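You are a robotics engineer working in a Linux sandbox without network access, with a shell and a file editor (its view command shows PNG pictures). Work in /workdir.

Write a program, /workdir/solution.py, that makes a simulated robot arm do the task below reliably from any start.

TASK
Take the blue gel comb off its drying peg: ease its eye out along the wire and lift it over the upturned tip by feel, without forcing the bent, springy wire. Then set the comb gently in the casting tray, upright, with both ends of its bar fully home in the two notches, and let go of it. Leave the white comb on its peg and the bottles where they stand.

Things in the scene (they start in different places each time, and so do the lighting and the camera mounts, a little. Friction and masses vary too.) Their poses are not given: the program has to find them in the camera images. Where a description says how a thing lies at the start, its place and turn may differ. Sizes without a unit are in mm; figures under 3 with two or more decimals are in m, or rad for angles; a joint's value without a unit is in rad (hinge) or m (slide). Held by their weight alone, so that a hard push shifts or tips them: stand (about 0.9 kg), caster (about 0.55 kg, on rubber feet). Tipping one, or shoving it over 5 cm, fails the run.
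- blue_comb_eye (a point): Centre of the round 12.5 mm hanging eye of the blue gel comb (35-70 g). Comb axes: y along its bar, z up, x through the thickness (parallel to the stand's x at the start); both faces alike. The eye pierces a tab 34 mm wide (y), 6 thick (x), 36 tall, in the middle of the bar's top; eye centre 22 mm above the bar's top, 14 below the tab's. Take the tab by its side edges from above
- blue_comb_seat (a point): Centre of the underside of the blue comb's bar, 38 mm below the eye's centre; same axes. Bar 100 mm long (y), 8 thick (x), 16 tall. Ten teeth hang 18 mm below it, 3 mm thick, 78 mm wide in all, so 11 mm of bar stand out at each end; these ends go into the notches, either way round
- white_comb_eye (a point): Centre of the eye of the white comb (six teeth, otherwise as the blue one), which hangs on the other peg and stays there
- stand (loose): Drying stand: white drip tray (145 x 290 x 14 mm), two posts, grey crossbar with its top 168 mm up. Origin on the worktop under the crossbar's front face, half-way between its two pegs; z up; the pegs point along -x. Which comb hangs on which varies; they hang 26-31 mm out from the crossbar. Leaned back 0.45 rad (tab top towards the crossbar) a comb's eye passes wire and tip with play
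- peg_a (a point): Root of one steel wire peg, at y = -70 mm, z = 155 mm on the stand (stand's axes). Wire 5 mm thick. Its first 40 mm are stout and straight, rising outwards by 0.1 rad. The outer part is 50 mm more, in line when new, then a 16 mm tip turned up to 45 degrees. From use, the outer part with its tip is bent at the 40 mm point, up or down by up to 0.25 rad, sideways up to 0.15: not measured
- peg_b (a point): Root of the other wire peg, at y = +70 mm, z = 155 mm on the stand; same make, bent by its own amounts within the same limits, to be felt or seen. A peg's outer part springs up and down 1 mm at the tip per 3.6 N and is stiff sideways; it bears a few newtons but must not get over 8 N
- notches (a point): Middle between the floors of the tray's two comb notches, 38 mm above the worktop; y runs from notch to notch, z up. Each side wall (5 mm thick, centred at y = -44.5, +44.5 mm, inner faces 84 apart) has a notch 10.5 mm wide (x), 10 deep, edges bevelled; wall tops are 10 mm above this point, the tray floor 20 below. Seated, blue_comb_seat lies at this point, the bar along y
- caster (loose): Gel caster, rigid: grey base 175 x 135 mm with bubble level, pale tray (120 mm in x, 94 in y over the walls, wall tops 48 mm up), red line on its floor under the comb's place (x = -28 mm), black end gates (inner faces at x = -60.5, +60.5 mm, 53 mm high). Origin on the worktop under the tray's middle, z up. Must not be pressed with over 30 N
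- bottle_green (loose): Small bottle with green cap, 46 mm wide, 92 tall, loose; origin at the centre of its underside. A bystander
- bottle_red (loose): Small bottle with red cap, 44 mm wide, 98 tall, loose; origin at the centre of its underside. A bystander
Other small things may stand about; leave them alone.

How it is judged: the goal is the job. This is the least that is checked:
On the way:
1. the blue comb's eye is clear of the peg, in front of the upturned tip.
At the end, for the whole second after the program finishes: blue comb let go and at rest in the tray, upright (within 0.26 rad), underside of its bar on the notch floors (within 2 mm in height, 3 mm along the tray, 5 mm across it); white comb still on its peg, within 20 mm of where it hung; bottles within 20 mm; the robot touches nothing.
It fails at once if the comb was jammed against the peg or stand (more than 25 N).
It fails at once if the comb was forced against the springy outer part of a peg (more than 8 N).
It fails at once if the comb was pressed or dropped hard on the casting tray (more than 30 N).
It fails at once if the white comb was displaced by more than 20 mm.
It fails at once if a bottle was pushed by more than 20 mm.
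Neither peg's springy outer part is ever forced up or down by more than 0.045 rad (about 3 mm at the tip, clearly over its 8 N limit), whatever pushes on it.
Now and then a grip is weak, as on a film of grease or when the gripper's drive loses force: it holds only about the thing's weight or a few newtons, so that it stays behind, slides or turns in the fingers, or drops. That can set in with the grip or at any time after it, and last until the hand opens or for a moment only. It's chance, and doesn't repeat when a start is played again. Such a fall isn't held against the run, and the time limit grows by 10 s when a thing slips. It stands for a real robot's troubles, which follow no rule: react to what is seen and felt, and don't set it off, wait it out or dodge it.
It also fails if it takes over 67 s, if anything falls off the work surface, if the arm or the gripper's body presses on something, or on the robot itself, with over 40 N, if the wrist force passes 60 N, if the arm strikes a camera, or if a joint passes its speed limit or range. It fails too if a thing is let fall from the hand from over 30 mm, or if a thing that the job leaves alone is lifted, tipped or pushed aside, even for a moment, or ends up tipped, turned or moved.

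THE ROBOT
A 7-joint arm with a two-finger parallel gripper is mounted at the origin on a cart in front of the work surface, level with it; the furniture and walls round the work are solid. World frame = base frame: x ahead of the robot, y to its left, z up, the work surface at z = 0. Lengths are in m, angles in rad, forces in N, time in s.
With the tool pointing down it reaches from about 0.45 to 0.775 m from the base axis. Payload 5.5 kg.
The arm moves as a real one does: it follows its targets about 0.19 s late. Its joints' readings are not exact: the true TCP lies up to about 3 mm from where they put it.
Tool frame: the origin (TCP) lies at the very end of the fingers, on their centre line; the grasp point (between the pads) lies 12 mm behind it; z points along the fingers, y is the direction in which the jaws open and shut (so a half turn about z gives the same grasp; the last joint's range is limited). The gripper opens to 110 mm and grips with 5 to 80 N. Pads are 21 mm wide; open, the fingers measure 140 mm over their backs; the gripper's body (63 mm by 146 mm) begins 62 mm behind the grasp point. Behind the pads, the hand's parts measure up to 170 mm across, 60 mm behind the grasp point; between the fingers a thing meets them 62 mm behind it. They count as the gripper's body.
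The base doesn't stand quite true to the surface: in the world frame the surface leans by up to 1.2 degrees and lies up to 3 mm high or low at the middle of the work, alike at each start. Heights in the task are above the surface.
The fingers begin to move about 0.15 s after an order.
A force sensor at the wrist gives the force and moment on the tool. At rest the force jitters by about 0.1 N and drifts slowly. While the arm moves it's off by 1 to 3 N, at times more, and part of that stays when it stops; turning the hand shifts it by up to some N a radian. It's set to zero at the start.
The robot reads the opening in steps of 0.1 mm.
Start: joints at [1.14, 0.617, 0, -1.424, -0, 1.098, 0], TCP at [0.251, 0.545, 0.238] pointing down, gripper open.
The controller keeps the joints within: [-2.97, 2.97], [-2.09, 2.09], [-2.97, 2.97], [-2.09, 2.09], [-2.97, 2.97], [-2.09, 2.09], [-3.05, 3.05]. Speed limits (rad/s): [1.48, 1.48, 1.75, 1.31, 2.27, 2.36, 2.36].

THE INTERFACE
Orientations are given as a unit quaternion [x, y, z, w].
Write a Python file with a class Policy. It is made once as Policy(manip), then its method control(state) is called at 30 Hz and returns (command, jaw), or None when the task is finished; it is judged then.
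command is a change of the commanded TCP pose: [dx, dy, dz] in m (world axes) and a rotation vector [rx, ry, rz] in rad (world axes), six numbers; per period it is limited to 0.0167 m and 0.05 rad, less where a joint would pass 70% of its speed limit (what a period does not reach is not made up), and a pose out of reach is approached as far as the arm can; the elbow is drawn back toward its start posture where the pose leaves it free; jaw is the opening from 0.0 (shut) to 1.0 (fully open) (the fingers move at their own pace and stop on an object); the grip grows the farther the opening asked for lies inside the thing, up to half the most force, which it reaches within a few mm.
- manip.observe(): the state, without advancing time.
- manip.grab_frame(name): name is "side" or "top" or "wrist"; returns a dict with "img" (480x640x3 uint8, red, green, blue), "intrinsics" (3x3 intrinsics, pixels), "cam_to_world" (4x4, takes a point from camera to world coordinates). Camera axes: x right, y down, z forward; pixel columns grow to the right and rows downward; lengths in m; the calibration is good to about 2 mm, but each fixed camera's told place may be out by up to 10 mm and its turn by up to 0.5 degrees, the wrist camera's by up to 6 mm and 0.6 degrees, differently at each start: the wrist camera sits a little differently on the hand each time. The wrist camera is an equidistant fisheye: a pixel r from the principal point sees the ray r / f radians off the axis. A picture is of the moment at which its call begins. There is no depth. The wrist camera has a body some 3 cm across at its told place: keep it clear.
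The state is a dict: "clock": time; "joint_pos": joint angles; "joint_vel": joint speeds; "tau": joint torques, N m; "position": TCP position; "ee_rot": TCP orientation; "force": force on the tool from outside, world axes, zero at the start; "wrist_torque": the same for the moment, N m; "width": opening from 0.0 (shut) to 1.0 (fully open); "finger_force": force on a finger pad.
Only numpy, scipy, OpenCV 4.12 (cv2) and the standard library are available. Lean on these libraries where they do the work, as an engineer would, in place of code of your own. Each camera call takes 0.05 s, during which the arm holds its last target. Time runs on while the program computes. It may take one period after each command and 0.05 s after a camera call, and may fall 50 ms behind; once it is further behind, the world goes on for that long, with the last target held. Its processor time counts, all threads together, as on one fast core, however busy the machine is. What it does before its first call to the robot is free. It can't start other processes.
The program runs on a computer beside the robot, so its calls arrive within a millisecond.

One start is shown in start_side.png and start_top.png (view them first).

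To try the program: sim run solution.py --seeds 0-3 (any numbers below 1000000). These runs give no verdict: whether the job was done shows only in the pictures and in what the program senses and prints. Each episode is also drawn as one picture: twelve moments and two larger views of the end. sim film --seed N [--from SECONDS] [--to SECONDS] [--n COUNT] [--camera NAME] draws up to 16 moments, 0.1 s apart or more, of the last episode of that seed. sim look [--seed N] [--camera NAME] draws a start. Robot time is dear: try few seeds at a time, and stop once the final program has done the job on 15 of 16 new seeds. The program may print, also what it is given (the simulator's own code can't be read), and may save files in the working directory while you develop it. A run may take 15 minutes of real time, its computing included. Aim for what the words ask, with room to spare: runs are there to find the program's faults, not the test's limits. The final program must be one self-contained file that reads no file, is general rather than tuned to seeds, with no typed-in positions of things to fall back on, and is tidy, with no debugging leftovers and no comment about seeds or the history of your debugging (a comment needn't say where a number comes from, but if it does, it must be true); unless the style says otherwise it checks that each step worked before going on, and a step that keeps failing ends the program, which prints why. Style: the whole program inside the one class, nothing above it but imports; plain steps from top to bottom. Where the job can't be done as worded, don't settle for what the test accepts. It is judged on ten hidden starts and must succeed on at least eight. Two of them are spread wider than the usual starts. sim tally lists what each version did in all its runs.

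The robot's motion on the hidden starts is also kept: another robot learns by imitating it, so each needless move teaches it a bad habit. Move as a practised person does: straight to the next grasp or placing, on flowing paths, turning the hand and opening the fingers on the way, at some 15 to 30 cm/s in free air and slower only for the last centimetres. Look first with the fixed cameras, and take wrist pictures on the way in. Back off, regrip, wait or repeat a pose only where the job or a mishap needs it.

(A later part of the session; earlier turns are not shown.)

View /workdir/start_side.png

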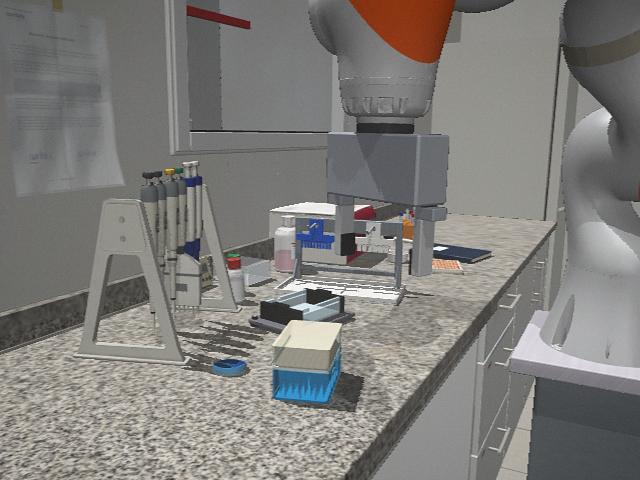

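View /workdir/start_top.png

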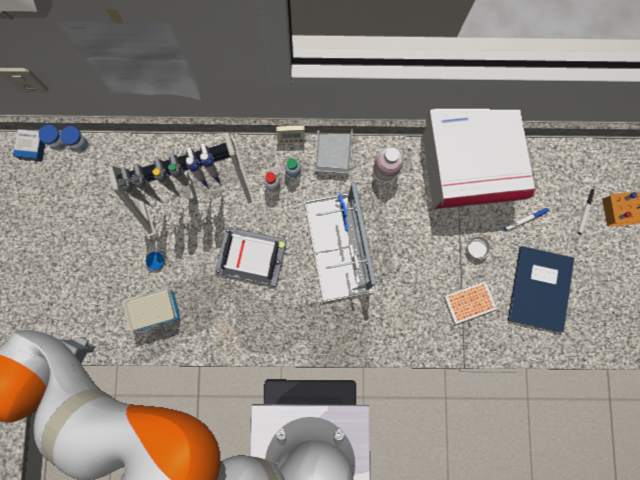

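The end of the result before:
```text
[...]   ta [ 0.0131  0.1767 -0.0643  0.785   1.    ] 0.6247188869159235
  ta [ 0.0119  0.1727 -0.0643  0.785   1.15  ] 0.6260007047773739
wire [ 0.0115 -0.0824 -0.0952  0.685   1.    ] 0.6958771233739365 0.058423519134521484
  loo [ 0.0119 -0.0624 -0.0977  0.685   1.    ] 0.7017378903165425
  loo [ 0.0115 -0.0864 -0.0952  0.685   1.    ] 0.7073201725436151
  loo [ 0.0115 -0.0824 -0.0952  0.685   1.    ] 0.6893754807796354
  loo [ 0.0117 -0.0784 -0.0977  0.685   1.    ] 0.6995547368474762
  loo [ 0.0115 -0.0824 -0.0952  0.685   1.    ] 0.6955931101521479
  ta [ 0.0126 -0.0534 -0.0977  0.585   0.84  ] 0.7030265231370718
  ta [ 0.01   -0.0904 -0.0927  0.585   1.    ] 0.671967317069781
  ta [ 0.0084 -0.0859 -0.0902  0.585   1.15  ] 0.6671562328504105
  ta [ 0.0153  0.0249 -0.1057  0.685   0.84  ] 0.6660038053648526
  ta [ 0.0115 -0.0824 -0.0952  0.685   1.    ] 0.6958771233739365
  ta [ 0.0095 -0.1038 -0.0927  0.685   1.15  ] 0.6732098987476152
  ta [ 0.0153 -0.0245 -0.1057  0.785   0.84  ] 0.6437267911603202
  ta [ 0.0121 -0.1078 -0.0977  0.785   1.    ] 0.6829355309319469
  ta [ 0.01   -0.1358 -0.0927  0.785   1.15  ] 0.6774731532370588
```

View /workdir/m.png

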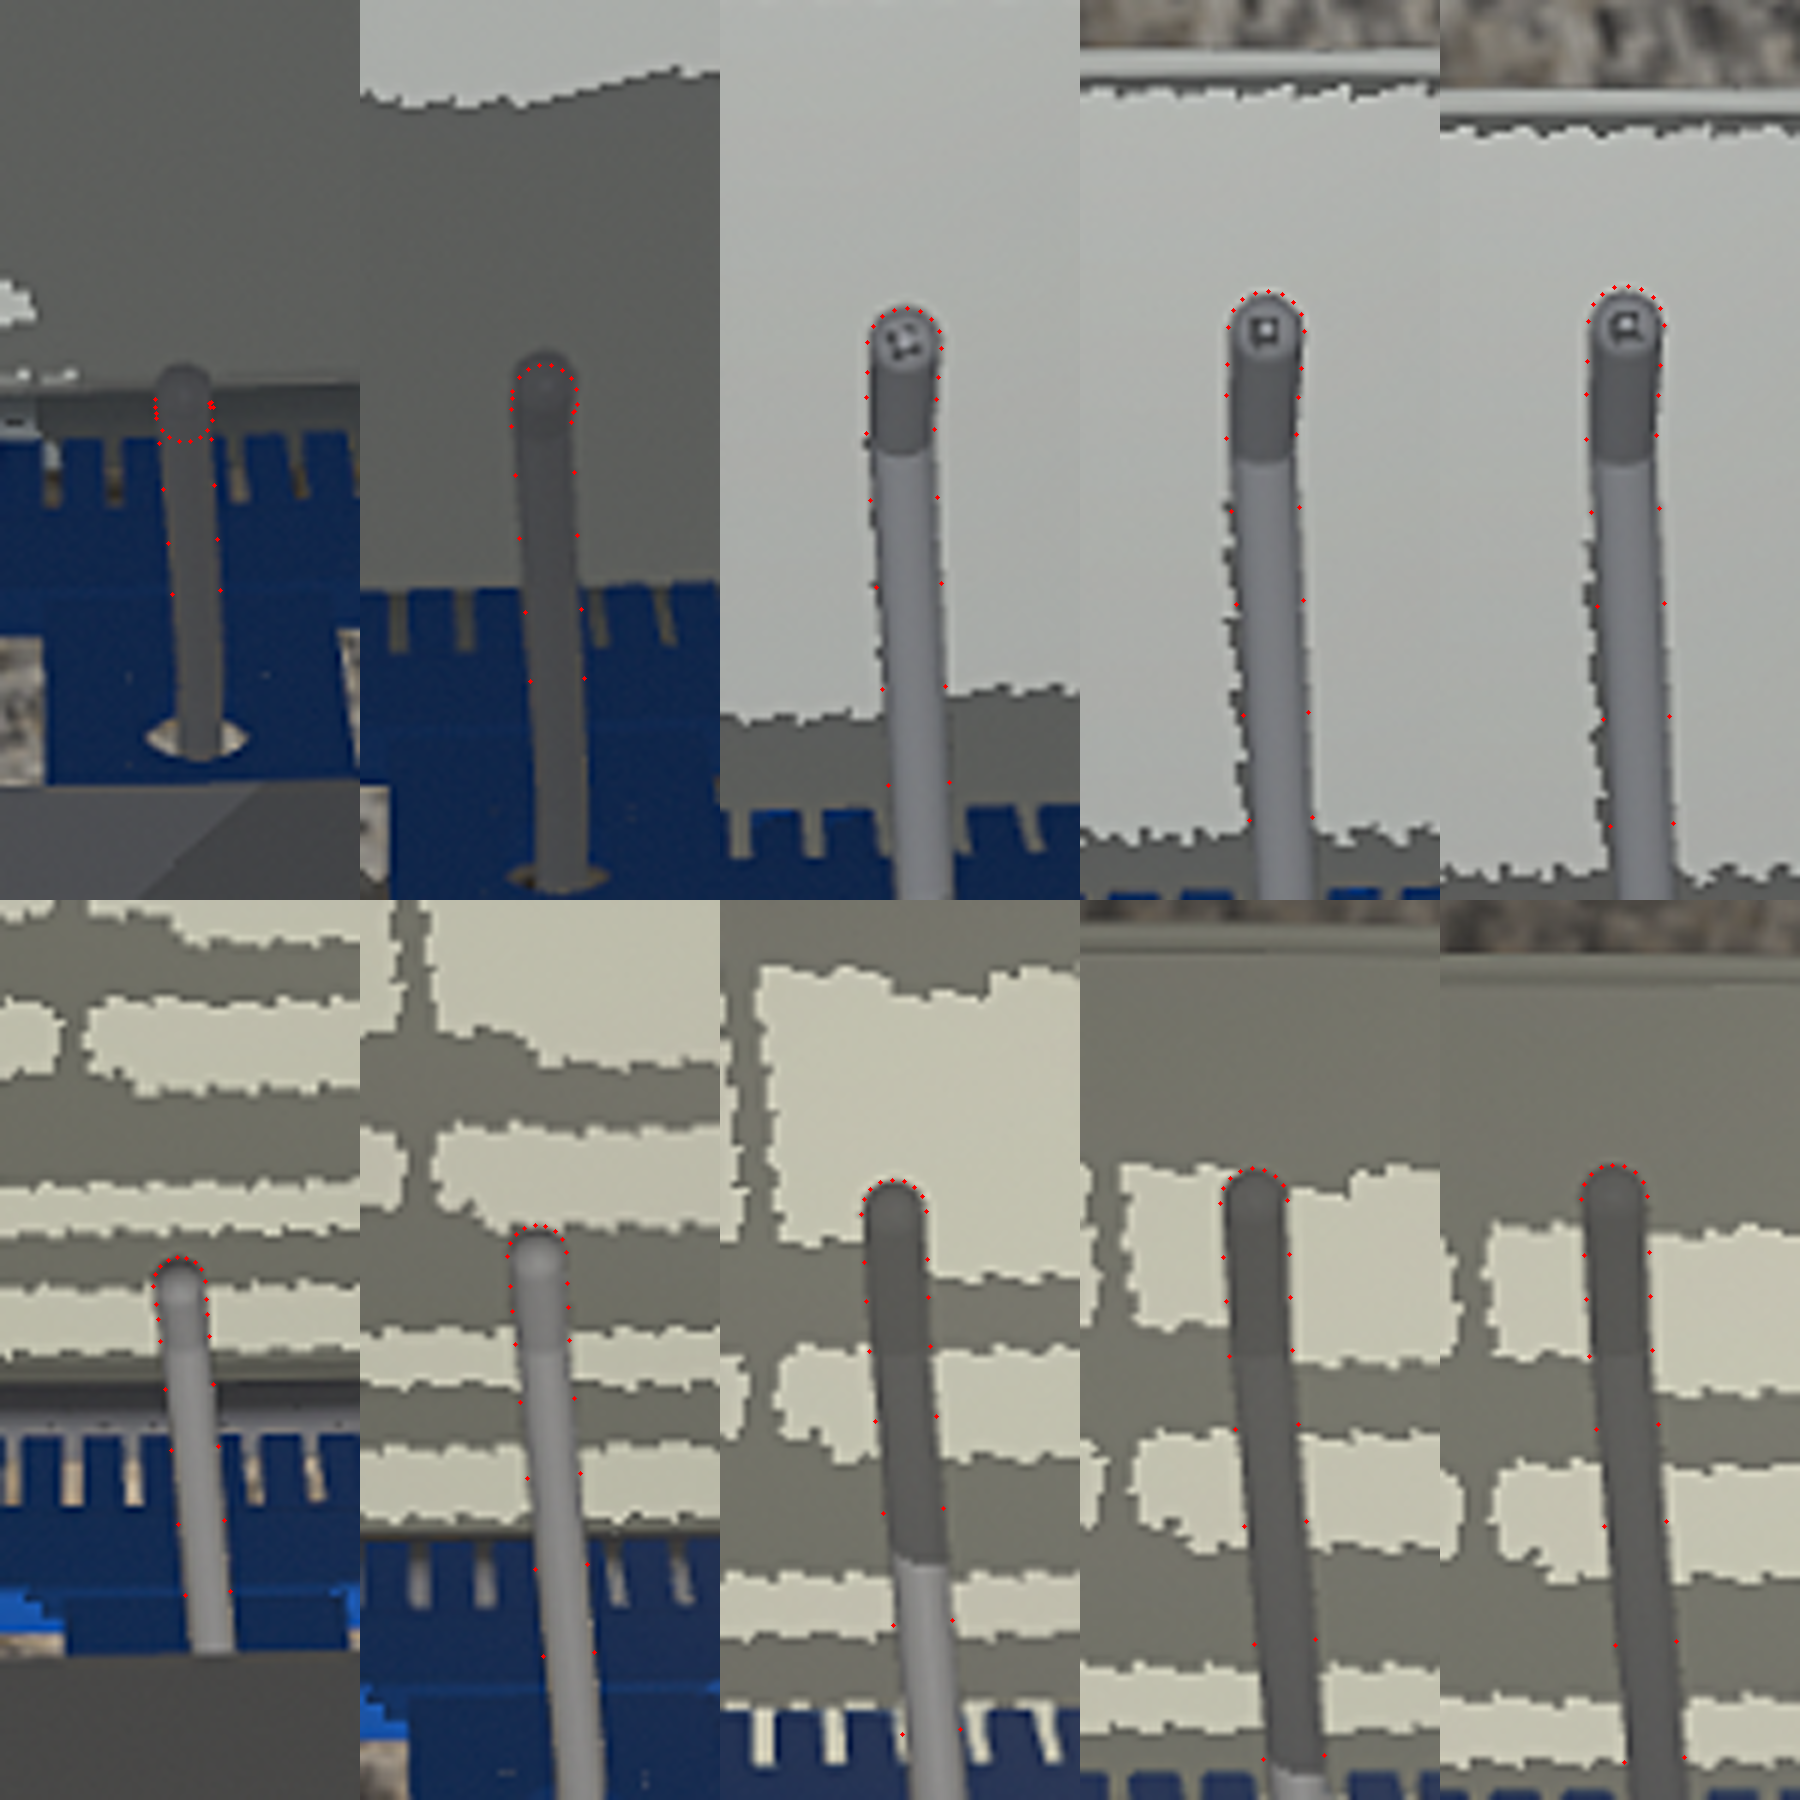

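```bash
cd /workdir; mkdir -p tops; for s in $(seq 0 47); do p=$(sim look --seed $s --camera top | awk '{print $2}'); mv $p tops/$s.png; done; cat > t.py <<'E'
import cv2,numpy as np,pickle,glob
np.set_printoptions(precision=3,suppress=True,linewidth=200)
f=pickle.load(open(sorted(glob.glob('d/q*'))[0],'rb'))[0]
def bars(mask,z,L,hsv):
    mask=cv2.morphologyEx(mask,cv2.MORPH_CLOSE,np.ones((3,3)))
    n,lab,stats,_=cv2.connectedComponentsWithStats(mask);best=[]
    for i in range(1,n):
        if stats[i,4]<25: continue
        v,u=np.nonzero(lab==i)
        d=np.c_[u,v,np.ones(len(u))]@np.linalg.inv(f['intrinsics']).T@f['cam_to_world'][:3,:3].T
        o=f['cam_to_world'][:3,3]; P=o+d*((z-o[2])/d[:,2:])
        c=P.mean(0); w,V=np.linalg.eigh(np.cov(P[:,:2].T)); l=np.sqrt(12*w)
        if .35<np.hypot(*c[:2])<.85: best.append((abs(l[1]-L)+abs(l[0]-.009),c[:2],np.arctan(V[1,1]/V[0,1]),np.median(hsv[v,u],0)))
    best.sort(key=lambda b:b[0]);b=best[0]
    return f"{b[0]:.3f}/{best[1][0] if len(best)>1 else 1:.3f} {b[1]} {b[2]:5.2f} {b[3]}"
ims=[]
for s in range(48):
    im=cv2.imread(f'tops/{s}.png');hsv=cv2.cvtColor(im,cv2.COLOR_BGR2HSV);ims.append(im[110:370,130:450])
    print(s,bars(cv2.inRange(hsv,(104,90,50),(118,255,255)),.14,.097,hsv),'|',bars(cv2.inRange(hsv,(0,90,50),(8,255,255))|cv2.inRange(hsv,(174,90,50),(180,255,255)),.018,.08,hsv))
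cv2.imwrite('m.png',np.vstack([np.hstack(ims[k:k+6]) for k in range(12,48,6)]))
E
python3 t.py
```

View /workdir/m.png

```text
0 0.002/0.039 [ 0.633 -0.119] -0.25 [110. 173. 178.] | 0.005/0.069 [0.472 0.192] -0.32 [  1. 171. 221.]
1 0.005/0.067 [ 0.536 -0.073]  0.24 [109. 171. 180.] | 0.002/1.000 [0.55 0.26]  0.18 [  1. 168. 220.]
2 0.005/0.080 [ 0.678 -0.103] -0.19 [111. 167. 178.] | 0.005/0.068 [0.504 0.195] -0.07 [  1. 166. 217.]
3 0.002/0.083 [ 0.495 -0.045] -0.14 [110.  154.  193.5] | 0.009/0.068 [0.508 0.254] -0.03 [  1. 147. 219.]
4 0.009/0.074 [ 0.464 -0.163] -0.09 [109. 173. 180.] | 0.005/0.070 [0.414 0.22 ]  0.18 [  1.  165.5 216. ]
5 0.003/0.040 [ 0.651 -0.157] -0.11 [110. 179. 184.] | 0.007/0.070 [0.417 0.265]  0.05 [  1. 146. 217.]
6 0.002/0.088 [ 0.625 -0.076] -0.09 [111. 140. 173.] | 0.006/0.068 [0.483 0.224]  0.06 [  1. 143. 197.]
7 0.014/0.083 [ 0.401 -0.184] -0.13 [110. 182. 168.] | 0.003/0.069 [0.47  0.208] -0.17 [  1. 154. 212.]
8 0.010/0.058 [ 0.53  -0.151]  0.17 [109. 179. 158.] | 0.004/0.068 [0.462 0.208]  0.29 [  1. 155. 217.]
9 0.004/0.081 [ 0.528 -0.131] -0.16 [110. 164. 180.] | 0.005/0.008 [0.514 0.266] -0.17 [  1.  155.5 216. ]
10 0.012/0.087 [ 0.408 -0.212]  0.22 [111. 134. 175.] | 0.007/0.019 [0.445 0.193] -0.11 [  1. 152. 206.]
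11 0.009/0.041 [ 0.386 -0.189] -0.25 [110. 183. 192.] | 0.004/0.007 [0.133 0.326]  1.04 [  8. 129. 120.]
12 0.002/0.084 [ 0.549 -0.092] -0.22 [109. 160. 205.] | 0.004/0.070 [0.425 0.197]  0.23 [  1.  154.5 220. ]
13 0.003/0.087 [ 0.544 -0.071]  0.22 [110. 138. 193.] | 0.005/0.068 [0.597 0.271] -0.08 [  1. 160. 219.]
14 0.005/0.041 [ 0.617 -0.099]  0.23 [109.  183.  169.5] | 0.004/0.067 [0.491 0.194]  0.24 [  1. 165. 220.]
15 0.005/0.088 [ 0.683 -0.18 ] -0.14 [109.  140.  181.5] | 0.006/0.041 [0.535 0.235]  0.23 [  1.  147.5 211. ]
16 0.009/0.081 [ 0.538 -0.194] -0.07 [110. 183. 181.] | 0.005/0.070 [0.524 0.217]  0.29 [  1. 165. 221.]
17 0.010/0.087 [ 0.414 -0.236] -0.05 [110. 135. 146.] | 0.003/0.024 [0.446 0.208] -0.21 [  1. 153. 213.]
18 0.004/0.075 [ 0.473 -0.053] -0.20 [109. 164. 184.] | 0.005/0.068 [0.553 0.285] -0.24 [  1. 164. 201.]
19 0.005/0.073 [ 0.484 -0.029] -0.20 [111. 141. 186.] | 0.007/0.069 [0.5   0.232] -0.28 [  1.  153.5 200. ]
20 0.011/0.069 [ 0.565 -0.121]  0.02 [110. 163. 125.] | 0.008/0.069 [0.398 0.275] -0.02 [  1. 157. 183.]
21 0.007/0.072 [ 0.601 -0.227] -0.24 [110. 156. 170.] | 0.005/0.015 [0.502 0.206] -0.07 [  1. 153. 217.]
22 0.013/0.075 [ 0.517 -0.204]  0.06 [109. 177. 187.] | 0.005/0.069 [0.459 0.125] -0.09 [  1.  152.5 221. ]
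23 0.015/0.075 [ 0.449 -0.195] -0.23 [110. 180. 167.] | 0.007/0.066 [0.503 0.212] -0.35 [  1. 150. 130.]
24 0.016/0.085 [ 0.558 -0.251] -0.02 [110.  161.5 156.5] | 0.005/0.069 [0.427 0.256]  0.09 [  1. 159. 202.]
25 0.004/0.088 [ 0.661 -0.124] -0.10 [111. 129. 160.] | 0.012/0.069 [0.574 0.262] -0.10 [  1. 116. 134.]
26 0.010/0.077 [ 0.419 -0.192]  0.09 [111.  144.  173.5] | 0.005/0.067 [0.441 0.144]  0.12 [  1. 158. 224.]
27 0.011/0.081 [ 0.441 -0.137]  0.15 [110.  178.5 172.5] | 0.004/0.066 [0.5   0.271] -0.26 [  1. 166. 215.]
28 0.005/0.087 [ 0.427 -0.144] -0.21 [110. 175. 179.] | 0.002/0.021 [0.433 0.241] -0.21 [  1. 160. 225.]
29 0.013/0.075 [ 0.49  -0.215] -0.13 [110. 178. 164.] | 0.004/0.068 [0.562 0.169]  0.28 [  1. 166. 224.]
30 0.014/0.087 [ 0.617 -0.218] -0.00 [110. 170. 153.] | 0.004/0.021 [0.485 0.108] -0.25 [  0. 152. 199.]
31 0.011/0.083 [ 0.544 -0.158] -0.03 [109. 167. 193.] | 0.005/0.069 [0.461 0.152]  0.25 [  1. 146. 227.]
32 0.001/0.087 [ 0.502 -0.056] -0.17 [109. 172. 178.] | 0.004/0.068 [0.461 0.262]  0.09 [  1. 159. 198.]
33 0.005/0.039 [ 0.417 -0.207] -0.13 [110. 185. 198.] | 0.006/0.069 [0.434 0.117] -0.06 [  1. 163. 214.]
34 0.004/0.087 [ 0.642 -0.135]  0.09 [111.  140.  193.5] | 0.002/0.004 [0.178 0.734] -0.34 [  8.  171.5 134. ]
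35 0.013/0.087 [ 0.671 -0.185]  0.20 [112. 134. 168.] | 0.006/0.038 [0.55  0.297]  0.11 [  1.  149.5 215. ]
36 0.002/0.077 [ 0.414 -0.15 ] -0.05 [111. 145. 177.] | 0.004/0.070 [0.443 0.145]  0.27 [  1.  153.5 219. ]
37 0.009/0.075 [ 0.587 -0.131]  0.08 [109.5 182.  175.5] | 0.005/0.070 [0.492 0.224] -0.03 [  2. 153. 217.]
38 0.011/0.074 [ 0.385 -0.24 ]  0.07 [110.  149.5 170. ] | 0.004/0.021 [0.412 0.142] -0.01 [  1. 129. 202.]
39 0.000/0.086 [ 0.588 -0.1  ] -0.09 [110. 174. 183.] | 0.004/0.028 [0.498 0.265]  0.24 [  1.  157.5 220. ]
40 0.003/0.077 [ 0.592 -0.222] -0.26 [111. 149. 173.] | 0.004/0.069 [0.471 0.152] -0.26 [  1.  151.5 231. ]
41 0.015/0.041 [ 0.51  -0.187]  0.14 [111.  136.5 179. ] | 0.006/0.070 [0.542 0.188] -0.16 [  1.  159.5 227. ]
42 0.009/0.074 [ 0.596 -0.16 ]  0.06 [111. 137. 181.] | 0.005/0.049 [0.495 0.228]  0.13 [  1.  135.5 217.5]
43 0.015/0.069 [ 0.392 -0.224]  0.04 [109.  169.5 170.5] | 0.004/1.000 [0.471 0.114] -0.09 [  1. 156. 221.]
44 0.004/0.040 [ 0.52  -0.026] -0.09 [110. 164. 156.] | 0.007/0.014 [0.447 0.239]  0.15 [  1. 156. 197.]
45 0.015/0.038 [ 0.492 -0.186]  0.16 [110.  181.5 149.5] | 0.006/0.067 [0.491 0.253] -0.28 [  1. 160. 161.]
46 0.001/0.041 [ 0.448 -0.056] -0.00 [111. 127. 193.] | 0.003/0.068 [0.466 0.196]  0.06 [  1. 157. 215.]
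47 0.002/0.085 [ 0.504 -0.048] -0.17 [110. 163. 188.] | 0.005/0.068 [0.439 0.221]  0.10 [  1.  151.5 210. ]
```

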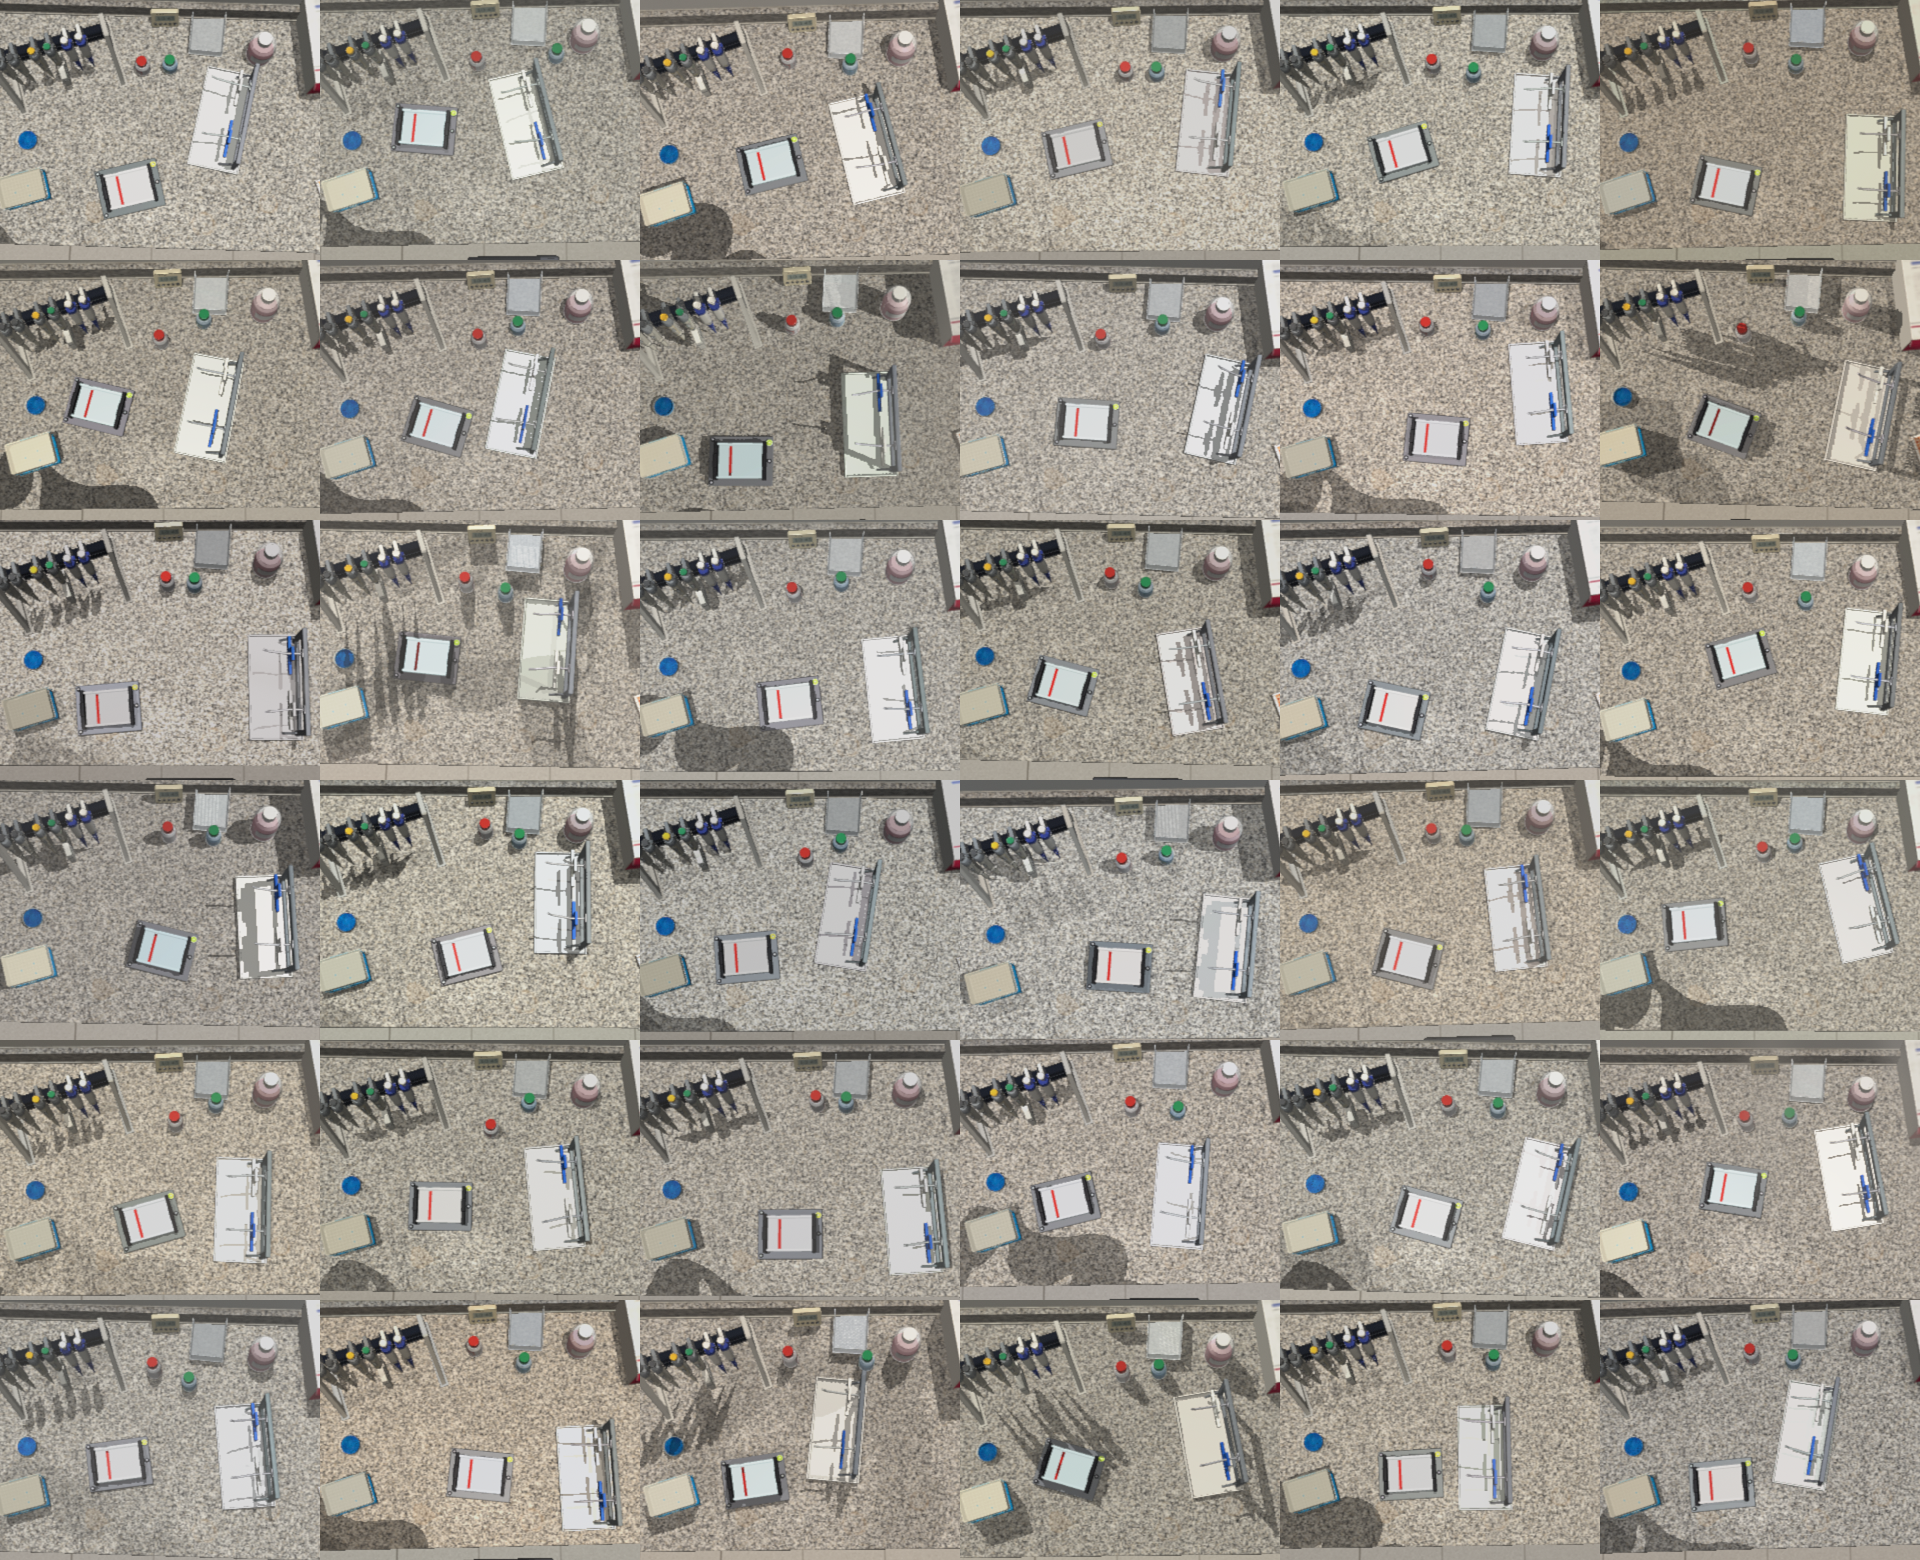

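```bash
cd /workdir; cat > solution.py <<'E'
import itertools

import cv2
import numpy as np
from scipy.optimize import approx_fprime
from scipy.spatial.transform import Rotation


class Policy:
    """Takes the blue comb off its peg and seats it in the casting tray.

    Poses are 4x4 matrices. The comb's origin is its eye, the line's is the middle of the
    red line. The steps are generators that yield one command per period.
    """

    # Shapes: boxes as [low corner, high corner], and how much their edges are rounded.
    COMB = (1e-3 * np.array([[[-3, -17, -22], [3, 17, 14]],
                             [[-4, -50, -38], [4, 50, -22]],
                             [[-1.5, -38, -56], [1.5, 38, -38]]]), [0, 0.0015, 0])
    LINE = (1e-3 * np.array([[[-3.95, -40, 0], [3.95, 40, 0.2]]]), [0])
    SLOTS = {"mount": slice(0, 6), "comb": slice(6, 12), "line": slice(12, 18), "held": slice(18, 24)}

    GRIP = np.array([[1, 0, 0, 0], [0, -1, 0, 0], [0, 0, -1, -0.017], [0, 0, 0, 1.0]])  # tool on the comb
    STROKE, OPEN, SHUT, TAB = 0.110, 0.056, 0.024, 0.034
    EYE_HANGING, EYE_PLAY = 0.154, 0.00375
    LINE_HEIGHT, EYE_OVER_LINE = 0.018, 0.058
    STOUT_RISE, TIP_TURN, OUTER, TIP = 0.1, np.pi / 4 - 0.1, 0.050, 0.016

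    def __init__(self, manip):
        self.manip = manip
        self.steps = self.job()
        self.force = np.zeros(3)

    def control(self, state):
        self.state = state
        self.force = self.force + 0.5 * (state["force"] - self.force)
        try:
            return next(self.steps, None)
        except RuntimeError as why:
            print("Stopped:", why)
            return None

    # ------------------------------------------------------------------ the job

    def job(self):
        self.survey()
        yield from self.approach()
        yield from self.grip()
        ok = yield from self.ease_off()
        if not ok:
            raise RuntimeError("slip")
        yield from self.carry()
        yield from self.seat()
        yield from self.let_go()

    def survey(self):
        """Finds comb and caster roughly from above, and the wrist camera's mount from the pads."""
        self.target, self.opening, self.views = self.tool(), self.STROKE, []
        top = self.manip.grab_frame("top")
        hsv = cv2.cvtColor(top["img"], cv2.COLOR_RGB2HSV)
        blue = cv2.inRange(hsv, (104, 90, 40), (118, 255, 255))
        red = cv2.inRange(hsv, (0, 90, 40), (4, 255, 255)) | cv2.inRange(hsv, (176, 90, 40), (180, 255, 255))
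        comb, comb_bar = self.find_bar(top, blue, self.EYE_HANGING - 0.014, 0.097, "blue comb")
        line, line_bar = self.find_bar(top, red, self.LINE_HEIGHT, 0.080, "red line")
        comb[2] = self.EYE_HANGING
        comb = self.upright(comb, comb_bar, comb - line)  # the pegs point to the caster's side
        line = self.upright(line, line_bar, comb[:3, 0])

        self.anchor, self.x, self.cov = {}, np.zeros(24), np.eye(24)
        frame = self.snap()
        self.expect("mount", np.linalg.inv(self.shot_from) @ frame["cam_to_world"], 0.004, 0.007)
        self.expect("comb", comb @ self.pose(turn=(0, 0.05, 0)), 0.005, (0.03, 0.04, 0.06))
        self.expect("line", line, 0.005, (0.015, 0.015, 0.05))
        self.expect("held", np.linalg.inv(self.GRIP), 0.005, 0.1)
        for axis in (0, 1):  # the top camera's error shifts both alike
            both = [self.SLOTS[name].start + axis for name in ("comb", "line")]
            self.cov[np.ix_(both, both)] += 0.012 ** 2
        self.see("pads", frame, 26)

    def approach(self):
        """Brings the open fingers round the tab, measuring caster, comb and wire on the way in."""
        self.opening, self.comb_seen = self.OPEN, False

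        def look():
            comb, line = self.in_view("comb"), self.in_view("line")
            if not comb and not line:
                return
            frame = self.snap()
            if comb:
                self.comb_seen |= self.see("comb", frame, 8 if self.comb_seen else 44)
                self.views.append((self.shot_from, frame["img"]))
            else:
                self.see("line", frame, 40)
                self.see("pads", frame, 4)

        def goal():
            return self.where("comb") @ self.GRIP

        yield from self.travel(goal, self.EYE_HANGING + 0.068, look, lambda: self.comb_seen)
        yield from self.settle(goal)

    def grip(self):
        """Shuts the fingers on the tab and measures how the comb sits in them."""
        self.zero = self.force
        self.opening = self.SHUT
        yield self.command(self.target)
        self.find_wire()
        start = self.state["clock"]
        while self.state["finger_force"] < 25 and self.state["clock"] - start < 1:
            yield self.command(self.target)
        self.expect("held", np.linalg.inv(self.tool()) @ self.where("comb"), 0.002, 0.05)
        return self.see("held", self.snap(), 8)

    def ease_off(self):
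        """Leads the eye along the wire and over its tip, leaning the comb back and giving way to forces."""
        held = self.where("held")
        comb = self.target @ held
        start = self.along_wire(comb[:3, 3])
        end = self.OUTER + self.TIP + 0.012
        off_centre = comb[:3, 3] - self.on_wire(start)
        leaned = self.peg @ self.pose(turn=(0, self.STOUT_RISE + self.bend[1] + self.TIP_TURN / 2, 0))
        s, give, speed = start, np.zeros(3), 0.0
        began = last = looked = self.state["clock"]
        while s < end:
            now = self.state["clock"]
            dt, last = now - last, now
            if now - began > 12:
                raise RuntimeError("the comb is stuck on the wire")
            force = self.force - self.zero
            load = np.linalg.norm(force)
            give += force / max(load, 1e-6) * np.clip(load - 1.5, 0, 3) * 0.003 * dt
            speed = min(speed + 0.08 * dt, np.interp(load, [1.5, 3.5], [0.035, 0]))
            s += speed * dt
            comb = self.blend(comb if s == start else first, leaned, self.ease((s - start) / max(self.OUTER - start, 0.01)))
            if s == start:
                first = comb.copy()
            comb[:3, 3] = self.on_wire(s) + give + off_centre * (1 - self.ease((now - began) / 0.5))
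            yield self.command(comb @ np.linalg.inv(held))
            if self.state["clock"] - looked > 0.35:
                looked = self.state["clock"]
                if not self.check_held(self.snap()) or self.slipped(held):
                    return False
        self.outward = (self.on_wire(end + 0.001) - self.on_wire(end)) * 1000 * speed
        return True

    def carry(self):
        """Carries the comb to just over the notches, standing it upright on the way."""
        self.loosen("line", 0.002, 0.005)
        self.line_seen = False

        def look():
            frame = self.snap()
            self.check_held(frame)
            if self.in_view("line"):
                self.line_seen |= self.see("line", frame, 6 if self.line_seen else 20)

        cruise = max(self.target[2, 3] + 0.01, self.EYE_HANGING + 0.01)
        yield from self.travel(lambda: self.seated(0.014), cruise, look, lambda: self.line_seen, self.outward)

    def seat(self):
        """Lowers the bar into the notches until it bears on something."""
        gap, last = 0.014, self.state["clock"]
        while gap > -0.006:
            now = self.state["clock"]
            dt, last = now - last, now
            gap -= np.interp(gap, [0.001, 0.014], [0.005, 0.018]) * dt
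            if gap > 0.011:
                self.zero = self.force
            elif self.force[2] - self.zero[2] > 2.5:
                break
            yield self.command(self.seated(gap))
        self.target_gap = self.tool()[2, 3] - self.seated(0)[2, 3]
        yield self.command(self.tool())

    def let_go(self):
        """Opens the fingers, rises clear and checks that the comb stands in the notches."""
        self.expect("comb", self.tool() @ self.where("held"), 0.003, 0.1)
        self.opening = self.OPEN
        while self.state["width"] * self.STROKE < self.TAB + 0.004:
            yield self.command(self.target)
        above = self.target @ self.pose((0, 0, -0.06))
        yield from self.glide(above, 0.7)
        yield from self.settle(lambda: above)
        return self.see("comb", self.snap(), 12)

    def seated(self, gap):
        """The tool's pose with the comb's bar `gap` over the notch floors."""
        return self.where("line") @ self.pose((0, 0, self.EYE_OVER_LINE + gap)) @ np.linalg.inv(self.where("held"))

    def check_held(self, frame):
        self.expect("held", self.where("held"), 0.003, 0.1)
        return self.see("held", frame, 16)

    def slipped(self, held):
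        shift, turn = self.difference(held, self.where("held"))
        return np.linalg.norm(shift) > 0.002 or np.linalg.norm(turn) > 0.08

    # ------------------------------------------------------------------ moving

    def command(self, pose):
        """One period's command towards a tool pose."""
        shift, turn = self.difference(self.target, pose)
        share = 1 / max(1, np.linalg.norm(shift) / 0.0125, np.linalg.norm(turn) / 0.035)
        self.target = self.blend(self.target, pose, share)
        return np.r_[shift, turn] * share, self.opening / self.STROKE

    def glide(self, pose, duration):
        start, began = self.target, self.state["clock"] - 1 / 30
        while self.state["clock"] - began < duration:
            yield self.command(self.blend(start, pose, self.ease((self.state["clock"] - began) / duration)))

    def travel(self, goal, cruise, look, ready, drift=np.zeros(3)):
        """Flows across at the cruising height and down onto a goal that `look` keeps refining."""
        start, aim = self.target, goal()
        shift, turn = self.difference(start, aim)
        across = max(1.5 * np.linalg.norm(shift[:2]) / 0.3, 1.5 * np.linalg.norm(turn) / 0.8, 1.0)
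        down, descent = 0.0, 1.4
        began = last = looked = self.state["clock"]
        while down < 1:
            now = self.state["clock"]
            t, dt, last = now - began + 1 / 30, now - last, now
            if t > across - 0.55 and ready():
                down += dt / descent
            elif t > across + 2:
                raise RuntimeError("the wrist camera does not find what the hand is going to")
            aim = self.blend(aim, goal(), min(1, dt / 0.15))
            pose = self.blend(start, aim, self.ease(t / across))
            pose[2, 3] = (start[2, 3] + (cruise - start[2, 3]) * self.ease(2 * t / across)
                          + (aim[2, 3] - cruise) * self.ease(down))
            pose[:3, 3] += drift * t * max(0, 1 - t / across) ** 2
            yield self.command(pose)
            if self.state["clock"] - looked > 0.2 and down < 0.9:
                looked = self.state["clock"]
                look()

    def settle(self, goal):
        """Lets the arm arrive at the goal, making up any motion that the controller has dropped."""
        began = self.state["clock"]
        while self.state["clock"] - began < 2:
            if np.linalg.norm(self.tool()[:3, 3] - goal()[:3, 3]) < 0.0007:
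                return
            if self.state["clock"] - began > 0.5 and np.abs(self.state["joint_vel"]).max() < 0.005:
                self.target = self.tool()
                yield from self.glide(goal(), 0.3)
            yield self.command(goal())
        raise RuntimeError("the arm does not reach its goal")

    # ------------------------------------------------------------------ the wire

    def wire_points(self, bends, s):
        """Centre-line points in the peg frame, for bends (knee's distance, up, sideways) and lengths s from the knee."""
        knee, up, side = np.atleast_2d(bends).T[:, :, None]

        def run(length, rise, swing):
            return length[..., None] * np.stack(
                [-np.cos(rise) * np.cos(swing), np.cos(rise) * np.sin(swing), np.sin(rise)], -1)

        return (run(knee + np.minimum(s, 0), self.STOUT_RISE, 0)
                + run(np.clip(s, 0, self.OUTER), self.STOUT_RISE + up, side)
                + run(np.maximum(s - self.OUTER, 0), self.STOUT_RISE + up + self.TIP_TURN, side))

    def on_wire(self, s):
        """The eye's path: the wire's centre line with its corners rounded."""
        return self.apply(self.peg, self.wire_points(self.bend, s + np.array([-0.002, 0, 0.002]))[0].mean(0))

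    def along_wire(self, point):
        s = np.arange(-0.03, 0.09, 0.0005)
        return s[np.linalg.norm(self.apply(self.peg, self.wire_points(self.bend, s)[0]) - point, axis=1).argmin()]

    def find_wire(self):
        """Finds the bend whose outline best follows the edges in the pictures taken on the way in."""
        comb = self.where("comb")
        self.peg = self.upright(self.apply(comb, np.array([0, 0, self.EYE_PLAY])), comb[:3, 1], comb[:3, 0])
        s = np.array([0.005, 0.015, 0.025, 0.035, 0.043, 0.05, 0.056, 0.061, 0.066])
        fan = np.linspace(-1.1, 1.1, 7)[:, None]
        views = []
        for tool, image in self.views:
            log = cv2.GaussianBlur(np.log(image + np.float32(10)), (0, 0), 0.7)
            tones = cv2.transform(log, np.array([[0, 1, 0], [0, -3, 3]], np.float32))
            gx, gy = (cv2.Sobel(tones, -1, *order, scale=1 / 8) for order in ((1, 0), (0, 1)))
            tensor = np.dstack([p[..., 0] + p[..., 1] for p in (gx * gx - gy * gy, 2 * gx * gy, gx * gx + gy * gy)])
            views.append((np.linalg.inv(tool @ self.where("mount")) @ self.peg, tensor))

        def score(bends):
            wires, total = self.wire_points(bends, s), 0
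            for to_camera, tensor in views:
                points = self.apply(to_camera, wires)
                centre = self.project(points)
                radius = self.K[0, 0] * 0.0025 / np.linalg.norm(points, axis=-1, keepdims=True)
                along = centre[:, 5:6] - centre[:, :1]
                along /= np.linalg.norm(along, axis=-1, keepdims=True)
                across = along[..., ::-1] * [1, -1]
                normal = np.hstack([across.repeat(8, 1), -across.repeat(8, 1), along * np.cos(fan) + across * np.sin(fan)])
                at = np.r_[1:9, 1:9, [8] * len(fan)]
                a, b, power = self.sample(tensor, centre[:, at] + radius[:, at] * normal).transpose(2, 0, 1)
                agree = (a * (normal[..., 0] ** 2 - normal[..., 1] ** 2) + 2 * b * normal[..., 0] * normal[..., 1])
                total += (agree / (power + 0.03 * np.sqrt(power) + 1e-6)).mean(1)
            return total / len(views)

        self.bend = np.array([0.0115, 0, 0])
        for spans, counts in (((0.003, 0.27, 0.17), (5, 28, 21)), ((0.0013, 0.03, 0.015), (7, 9, 7)),
                              ((0.0004, 0.008, 0.005), (5, 5, 5))):
            grid = self.bend + list(itertools.product(*(np.linspace(-h, h, n) for h, n in zip(spans, counts))))
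            scores = score(grid)
            self.bend = grid[scores.argmax()]
        self.wire_score = scores.max()

    # ------------------------------------------------------------------ seeing

    def find_bar(self, frame, mask, height, length, what):
        """Middle and direction of the blob over the bench that is most like a thin bar of this length."""
        count, labels, stats, _ = cv2.connectedComponentsWithStats(cv2.morphologyEx(mask, cv2.MORPH_CLOSE, np.ones((3, 3))))
        camera, found = frame["cam_to_world"], []
        for label in np.flatnonzero(stats[1:, cv2.CC_STAT_AREA] >= 25) + 1:
            v, u = np.nonzero(labels == label)
            rays = np.c_[u, v, np.ones(len(u))] @ (camera[:3, :3] @ np.linalg.inv(frame["intrinsics"])).T
            points = camera[:3, 3] + rays * (height - camera[2, 3]) / rays[:, 2:]
            spread, axes = np.linalg.eigh(np.cov(points[:, :2].T))
            middle = points.mean(0)
            if middle[0] > 0.28 and np.hypot(*middle[:2]) < 0.82:
                found.append((np.abs(np.sqrt(12 * np.abs(spread)) - (0.009, length)).sum(), middle, np.r_[axes[:, 1], 0]))
        misfit, middle, direction = min(found, key=lambda item: item[0], default=(1, None, None))
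        if misfit > 0.035:
            raise RuntimeError(f"the top camera does not show the {what}")
        return middle, direction

    def snap(self):
        self.state = self.manip.observe()
        self.shot_from = self.tool()
        frame = self.manip.grab_frame("wrist")
        self.K = frame["intrinsics"]
        return frame

    def expect(self, name, pose, shift, turn):
        """Starts the estimate of a pose afresh, with these standard deviations."""
        slot = self.SLOTS[name]
        self.anchor[name], self.x[slot] = pose, 0
        self.cov[slot, :] = self.cov[:, slot] = 0
        self.loosen(name, shift, turn)

    def loosen(self, name, shift, turn):
        slot = self.SLOTS[name]
        self.cov[slot, slot] += np.diag(np.r_[np.ones(3) * shift, np.ones(3) * turn] ** 2)

    def where(self, name, x=None):
        """An estimated pose: "mount" and "held" in the tool's frame, "comb" and "line" in the world."""
        change = (self.x if x is None else x)[self.SLOTS[name]]
        pose = self.anchor[name] @ self.pose(turn=change[3:])
        pose[:3, 3] += change[:3]
        return pose

    def in_view(self, name):
        """Whether both ends of the comb or line lie in the part of the picture that the hand leaves free."""
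        to_camera = np.linalg.inv(self.tool() @ self.where("mount")) @ self.where(name)
        ends = self.project(self.apply(to_camera, np.array([[0, -0.045, 0], [0, 0.045, 0]])))
        return ((ends > (15, 15)) & (ends < (625, 385 if name == "comb" else 285))).all()

    def see(self, name, frame, search):
        """Fits a thing's outline to the wrist picture (an iterated Kalman update); says whether it fitted."""
        red, green, blue = cv2.split(frame["img"].astype(np.float32))
        half = self.state["width"] * self.STROKE / 2 - 0.00025
        hand = np.array([[[-0.012, half, -0.075], [0.012, half + 0.016, 0]],
                         [[-0.012, -half - 0.016, -0.075], [0.012, -half, 0]],
                         [[-0.034, -0.1, -0.12], [0.034, 0.1, -0.072]]])
        if name == "pads":
            pads = np.array([[[-0.0105, half, -0.027], [0.0105, half + 0.0029, -0.0005]],
                             [[-0.0105, -half - 0.0029, -0.027], [0.0105, -half, -0.0005]]])
            shape, inside, tone, hand = (pads, [0, 0]), green < 36, -green, hand[2:]
        elif name == "line":
            shape, inside, tone = self.LINE, red > 1.6 * np.maximum(green, blue) + 10, red - green
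        else:
            shape, inside, tone = self.COMB, (blue > 1.3 * green + 4) & (blue > 1.8 * red), blue - red
        inside = inside.astype(np.float32)
        to_tool = np.eye(4) if name in ("pads", "held") else np.linalg.inv(self.shot_from)

        def in_tool(x):
            return to_tool if name == "pads" else to_tool @ self.where(name, x)

        def pixels(x, points):
            return self.project(self.apply(np.linalg.inv(self.where("mount", x)) @ in_tool(x), points))

        if name in ("comb", "line"):
            self.loosen(name, 0.0001, 0.0005)
        x, prior = self.x.copy(), np.linalg.inv(self.cov)
        for wide, reach, tolerance in ((search, 6, 3), (0, 4, 1), (0, 2, 0.4)):
            eye = self.where("mount", x)[:3, 3]
            points, outward = self.outline(shape, self.apply(np.linalg.inv(in_tool(x)), eye))
            at = pixels(x, points)
            free = ~self.hidden(hand, eye, self.apply(in_tool(x), points), 1) & ((at > 5) & (at < (635, 475))).all(1)
            if free.sum() < 20:
                return False
            points, outward, at = points[free], outward[free], at[free]
            normal = pixels(x, points + 1e-4 * outward) - at
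            normal /= np.linalg.norm(normal, axis=1, keepdims=True)
            edge, found = self.find_edges(inside, tone, at, normal, wide, reach)
            if found.sum() < 15:
                return False

            def misfit(x):
                return ((pixels(x, points[found]) - edge[found]) * normal[found]).sum(1)

            slope, error, start = approx_fprime(x, misfit, 1e-6), misfit(x), x
            for step in range(4):
                weight = 1 / (1 + ((error + slope @ (x - start)) / tolerance) ** 2 * (step > 0 or not wide)) / 0.5 ** 2
                information = prior + slope.T @ (weight[:, None] * slope)
                x = start - np.linalg.solve(information, slope.T @ (weight * error) + prior @ (start - self.x))
        self.quality = (np.abs(misfit(x)) < 0.7).sum() / len(points)
        if self.quality < 0.45:
            return False
        self.x, self.cov = x, np.linalg.inv(information)
        return True

    def outline(self, shape, eye):
        """Points on a shape's outline as seen from `eye`, and the outward direction at each."""
        points, outward, rounding = [], [], []
        for box, radius in zip(*shape):
            for a, high_b, high_c in itertools.product(range(3), (0, 1), (0, 1)):
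                b, c = (a + 1) % 3, (a + 2) % 3
                count = round((box[1, a] - box[0, a]) / 0.003)
                sign_b, sign_c = 2 * high_b - 1, 2 * high_c - 1
                front_b, front_c = sign_b * (eye[b] - box[high_b, b]), sign_c * (eye[c] - box[high_c, c])
                if count == 0 or front_b * front_c >= 0:
                    continue
                edge, normal = np.zeros((2, count, 3))
                edge[:, a] = box[0, a] + (np.arange(count) + 0.5) / count * (box[1, a] - box[0, a])
                edge[:, b], edge[:, c] = box[high_b, b], box[high_c, c]
                normal[:, [b, c]] = np.array([sign_b * abs(front_c), sign_c * abs(front_b)]) / np.hypot(front_b, front_c)
                points.append(edge)
                outward.append(normal)
                rounding.append(radius * (np.abs(normal).sum(1, keepdims=True) - 1))
        points, outward, rounding = np.vstack(points), np.vstack(outward), np.vstack(rounding)
        free = ~self.hidden(shape[0], eye, points + 0.0008 * outward, np.inf)
        return (points - rounding * outward)[free], outward[free]

    @staticmethod
    def hidden(boxes, eye, points, depth):
        """Which rays from `eye` meet a box before `depth` times the way to their point."""
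        t = (boxes[:, :, None] - eye) / (points - eye + 1e-12)
        enter, leave = t.min(1).max(-1), t.max(1).min(-1)
        return ((enter < leave) & (enter < depth) & (leave > 0)).any(0)

    def find_edges(self, inside, tone, at, normal, wide, reach):
        """Shifts an outline by up to `wide` pixels onto the thing, then finds the edge along each normal."""
        if wide:
            steps = np.arange(-wide, wide + 1, 2)
            shifts = np.stack(np.meshgrid(steps, steps), -1).reshape(-1, 1, 2)
            match = self.sample(inside, (at - 2 * normal)[::2] + shifts) * (1 - self.sample(inside, (at + 3 * normal)[::2] + shifts))
            at = at + shifts[(match.sum(1) - 0.01 * np.linalg.norm(shifts, axis=(1, 2))).argmax()]
        t = np.arange(-reach - 2, reach + 2.1, 0.5)
        rays = at[:, None] + t[:, None] * normal[:, None]
        inside, tone = self.sample(inside, rays), self.sample(tone, rays)
        leaves = (inside[:, 1:-7] > 0.9) & (inside[:, 7:-1] < 0.1) & (inside[:, 8:] < 0.1)
        drop = np.where(leaves, tone[:, 3:-5] - tone[:, 5:-3], 0)
        best = drop.argmax(1)
        falls = np.maximum(-np.diff(np.take_along_axis(tone, best[:, None] + np.arange(1, 8), 1)), 1e-6)
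        offset = t[best + 4] + falls @ np.linspace(-1.25, 1.25, 6) / falls.sum(1)
        return at + offset[:, None] * normal, drop.max(1) > 5

    def project(self, points):
        """Pixels of points given in the fisheye's frame."""
        r = np.hypot(points[..., 0], points[..., 1]) + 1e-12
        return points[..., :2] * (np.arctan2(r, points[..., 2]) / r)[..., None] * self.K.diagonal()[:2] + self.K[:2, 2]

    @staticmethod
    def sample(image, pixels):
        return cv2.remap(image, pixels.astype(np.float32), None, cv2.INTER_LINEAR)

    # ------------------------------------------------------------------ poses

    def tool(self):
        return self.pose(self.state["position"], Rotation.from_quat(self.state["ee_rot"]).as_rotvec())

    @staticmethod
    def pose(shift=(0, 0, 0), turn=(0, 0, 0)):
        pose = np.eye(4)
        pose[:3, :3], pose[:3, 3] = cv2.Rodrigues(np.array(turn, float))[0], shift
        return pose

    def upright(self, origin, bar, ahead):
        """A level pose with y along `bar` and x on the side of `ahead`."""
        x = np.cross(bar, (0, 0, 1))
        x = x * np.sign(x @ ahead)
        return self.pose(origin, (0, 0, np.arctan2(x[1], x[0])))

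    @staticmethod
    def apply(pose, points):
        return points @ pose[:3, :3].T + pose[:3, 3]

    @staticmethod
    def difference(a, b):
        return b[:3, 3] - a[:3, 3], Rotation.from_matrix(b[:3, :3] @ a[:3, :3].T).as_rotvec()

    def blend(self, a, b, share):
        shift, turn = self.difference(a, b)
        pose = self.pose(turn=turn * share) @ a
        pose[:3, 3] = a[:3, 3] + shift * share
        return pose

    @staticmethod
    def ease(t):
        t = np.clip(t, 0, 1)
        return t * t * (3 - 2 * t)
E
cat > dbg_tail.py <<'E'

import pickle,time,traceback,inspect
Base=Policy
class Rec:
    def __init__(s,m,o): s.m=m;s.o=o
    def observe(s): return s.m.observe()
    def grab_frame(s,n):
        st=s.m.observe();f=s.m.grab_frame(n);s.o.frames.append((n,s.o.phase,st,f));return f
class Policy(Base):
    def __init__(s,m):
        np.set_printoptions(precision=3,suppress=True,linewidth=200)
        s.frames=[];s.log=[];s.ev=[];s.phase='';s.sees=[]
        super().__init__(Rec(m,s))
    def control(s,st):
        try: r=super().control(st)
        except Exception: print(traceback.format_exc()); r=None
        g=s.steps.gi_yieldfrom
        ph=g.__name__ if g is not None else s.phase
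        if ph!=s.phase: s.ev.append(f"{ph}@{st['clock']:.1f}")
        s.phase=ph
        s.log.append((ph,st,s.target.copy(),getattr(s,'zero',np.zeros(3))))
        if r is None or st['clock']>65.5: s.report(st)
        return r
    def see(s,name,frame,*a,**k):
        t=time.process_time();s.quality=-1;ok=super().see(name,frame,*a,**k)
        s.sees.append((round(s.state['clock'],2),s.phase,name,bool(ok),round(float(s.quality),2),time.process_time()-t,s.where('mount' if name=='pads' else name),len(s.frames)-1));return ok
    def find_wire(s):
        t=time.process_time();r=super().find_wire();print('wire',s.bend,round(s.wire_score,2),len(s.views),'views',round(time.process_time()-t,3),'s')
        s.wdata=dict(views=s.views,x=s.x.copy(),anchor=dict(s.anchor),K=s.K,bend=s.bend);return r
    def report(s,st):
        print(' '.join(s.ev),'end',round(st['clock'],1))
        for ph in ('grip','ease_off','seat','let_go'):
            F=[l[1]['force']-l[3] for l in s.log if l[0]==ph]
            if F: n=np.linalg.norm(F,axis=1);print(ph,'Fmax',n.max().round(1),end='; ')
        print('gap',round(getattr(s,'target_gap',9)*1000,2),'fails',[(a[0],a[2],a[4]) for a in s.sees if not a[3]][:12],'minq',min(a[4] for a in s.sees if a[3]),'maxcpu',round(max(a[5] for a in s.sees),3))
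        E=np.linalg.inv(s.where('line'))@s.where('comb');print('final seat err mm',(Base.apply(E,np.array([0,0,-.038]))-[0,0,.02])*1000,Rotation.from_matrix(E[:3,:3]).as_rotvec())
        fn=f'/workdir/d/r{int(time.time()*1000)%10**8}.pkl';print(fn)
        pickle.dump(dict(frames=s.frames,log=s.log,sees=s.sees,w=getattr(s,'wdata',None)),open(fn,'wb'))
E
cat > go.sh <<'E'
cat solution.py dbg_tail.py $2 > dbg.py; sim run dbg.py --seeds $1
E
bash go.sh 0-1
```

```text
seed 0: stopped at 10.40 s: the force at the wrist passed 60 N (10.4 s)
  peaks (forces smoothed over 0.04 s; joint_speed as a share of its limit): {'wrist_N': 61.23, 'joint_speed': 0.59}
  printed:
    wire [ 0.013  0.218 -0.071] 0.78 6 views 0.068 s
seed 1: ran (15.69 s, 0.06 s of it while the program computed)
  peaks (forces smoothed over 0.04 s; joint_speed as a share of its limit): {'wrist_N': 7.17, 'joint_speed': 0.57}
  printed:
    wire [ 0.011 -0.094 -0.097] 0.82 6 views 0.081 s
    approach@0.0 grip@4.8 ease_off@5.0 carry@7.8 seat@9.9 let_go@12.6 end 14.3
    grip Fmax 0.4; ease_off Fmax 1.8; seat Fmax 5.1; let_go Fmax 9.3; gap -4.79 fails [] minq 0.5 maxcpu 0.016
    final seat err mm [ 1.109  2.902 -0.388] [0.001 0.002 0.   ]
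    /workdir/d/r13932103.pkl
seed 0 drawn, picture: /workdir/pics/film_5_0.png
seed 1 drawn, picture: /workdir/pics/film_5_1.png
2 run
```

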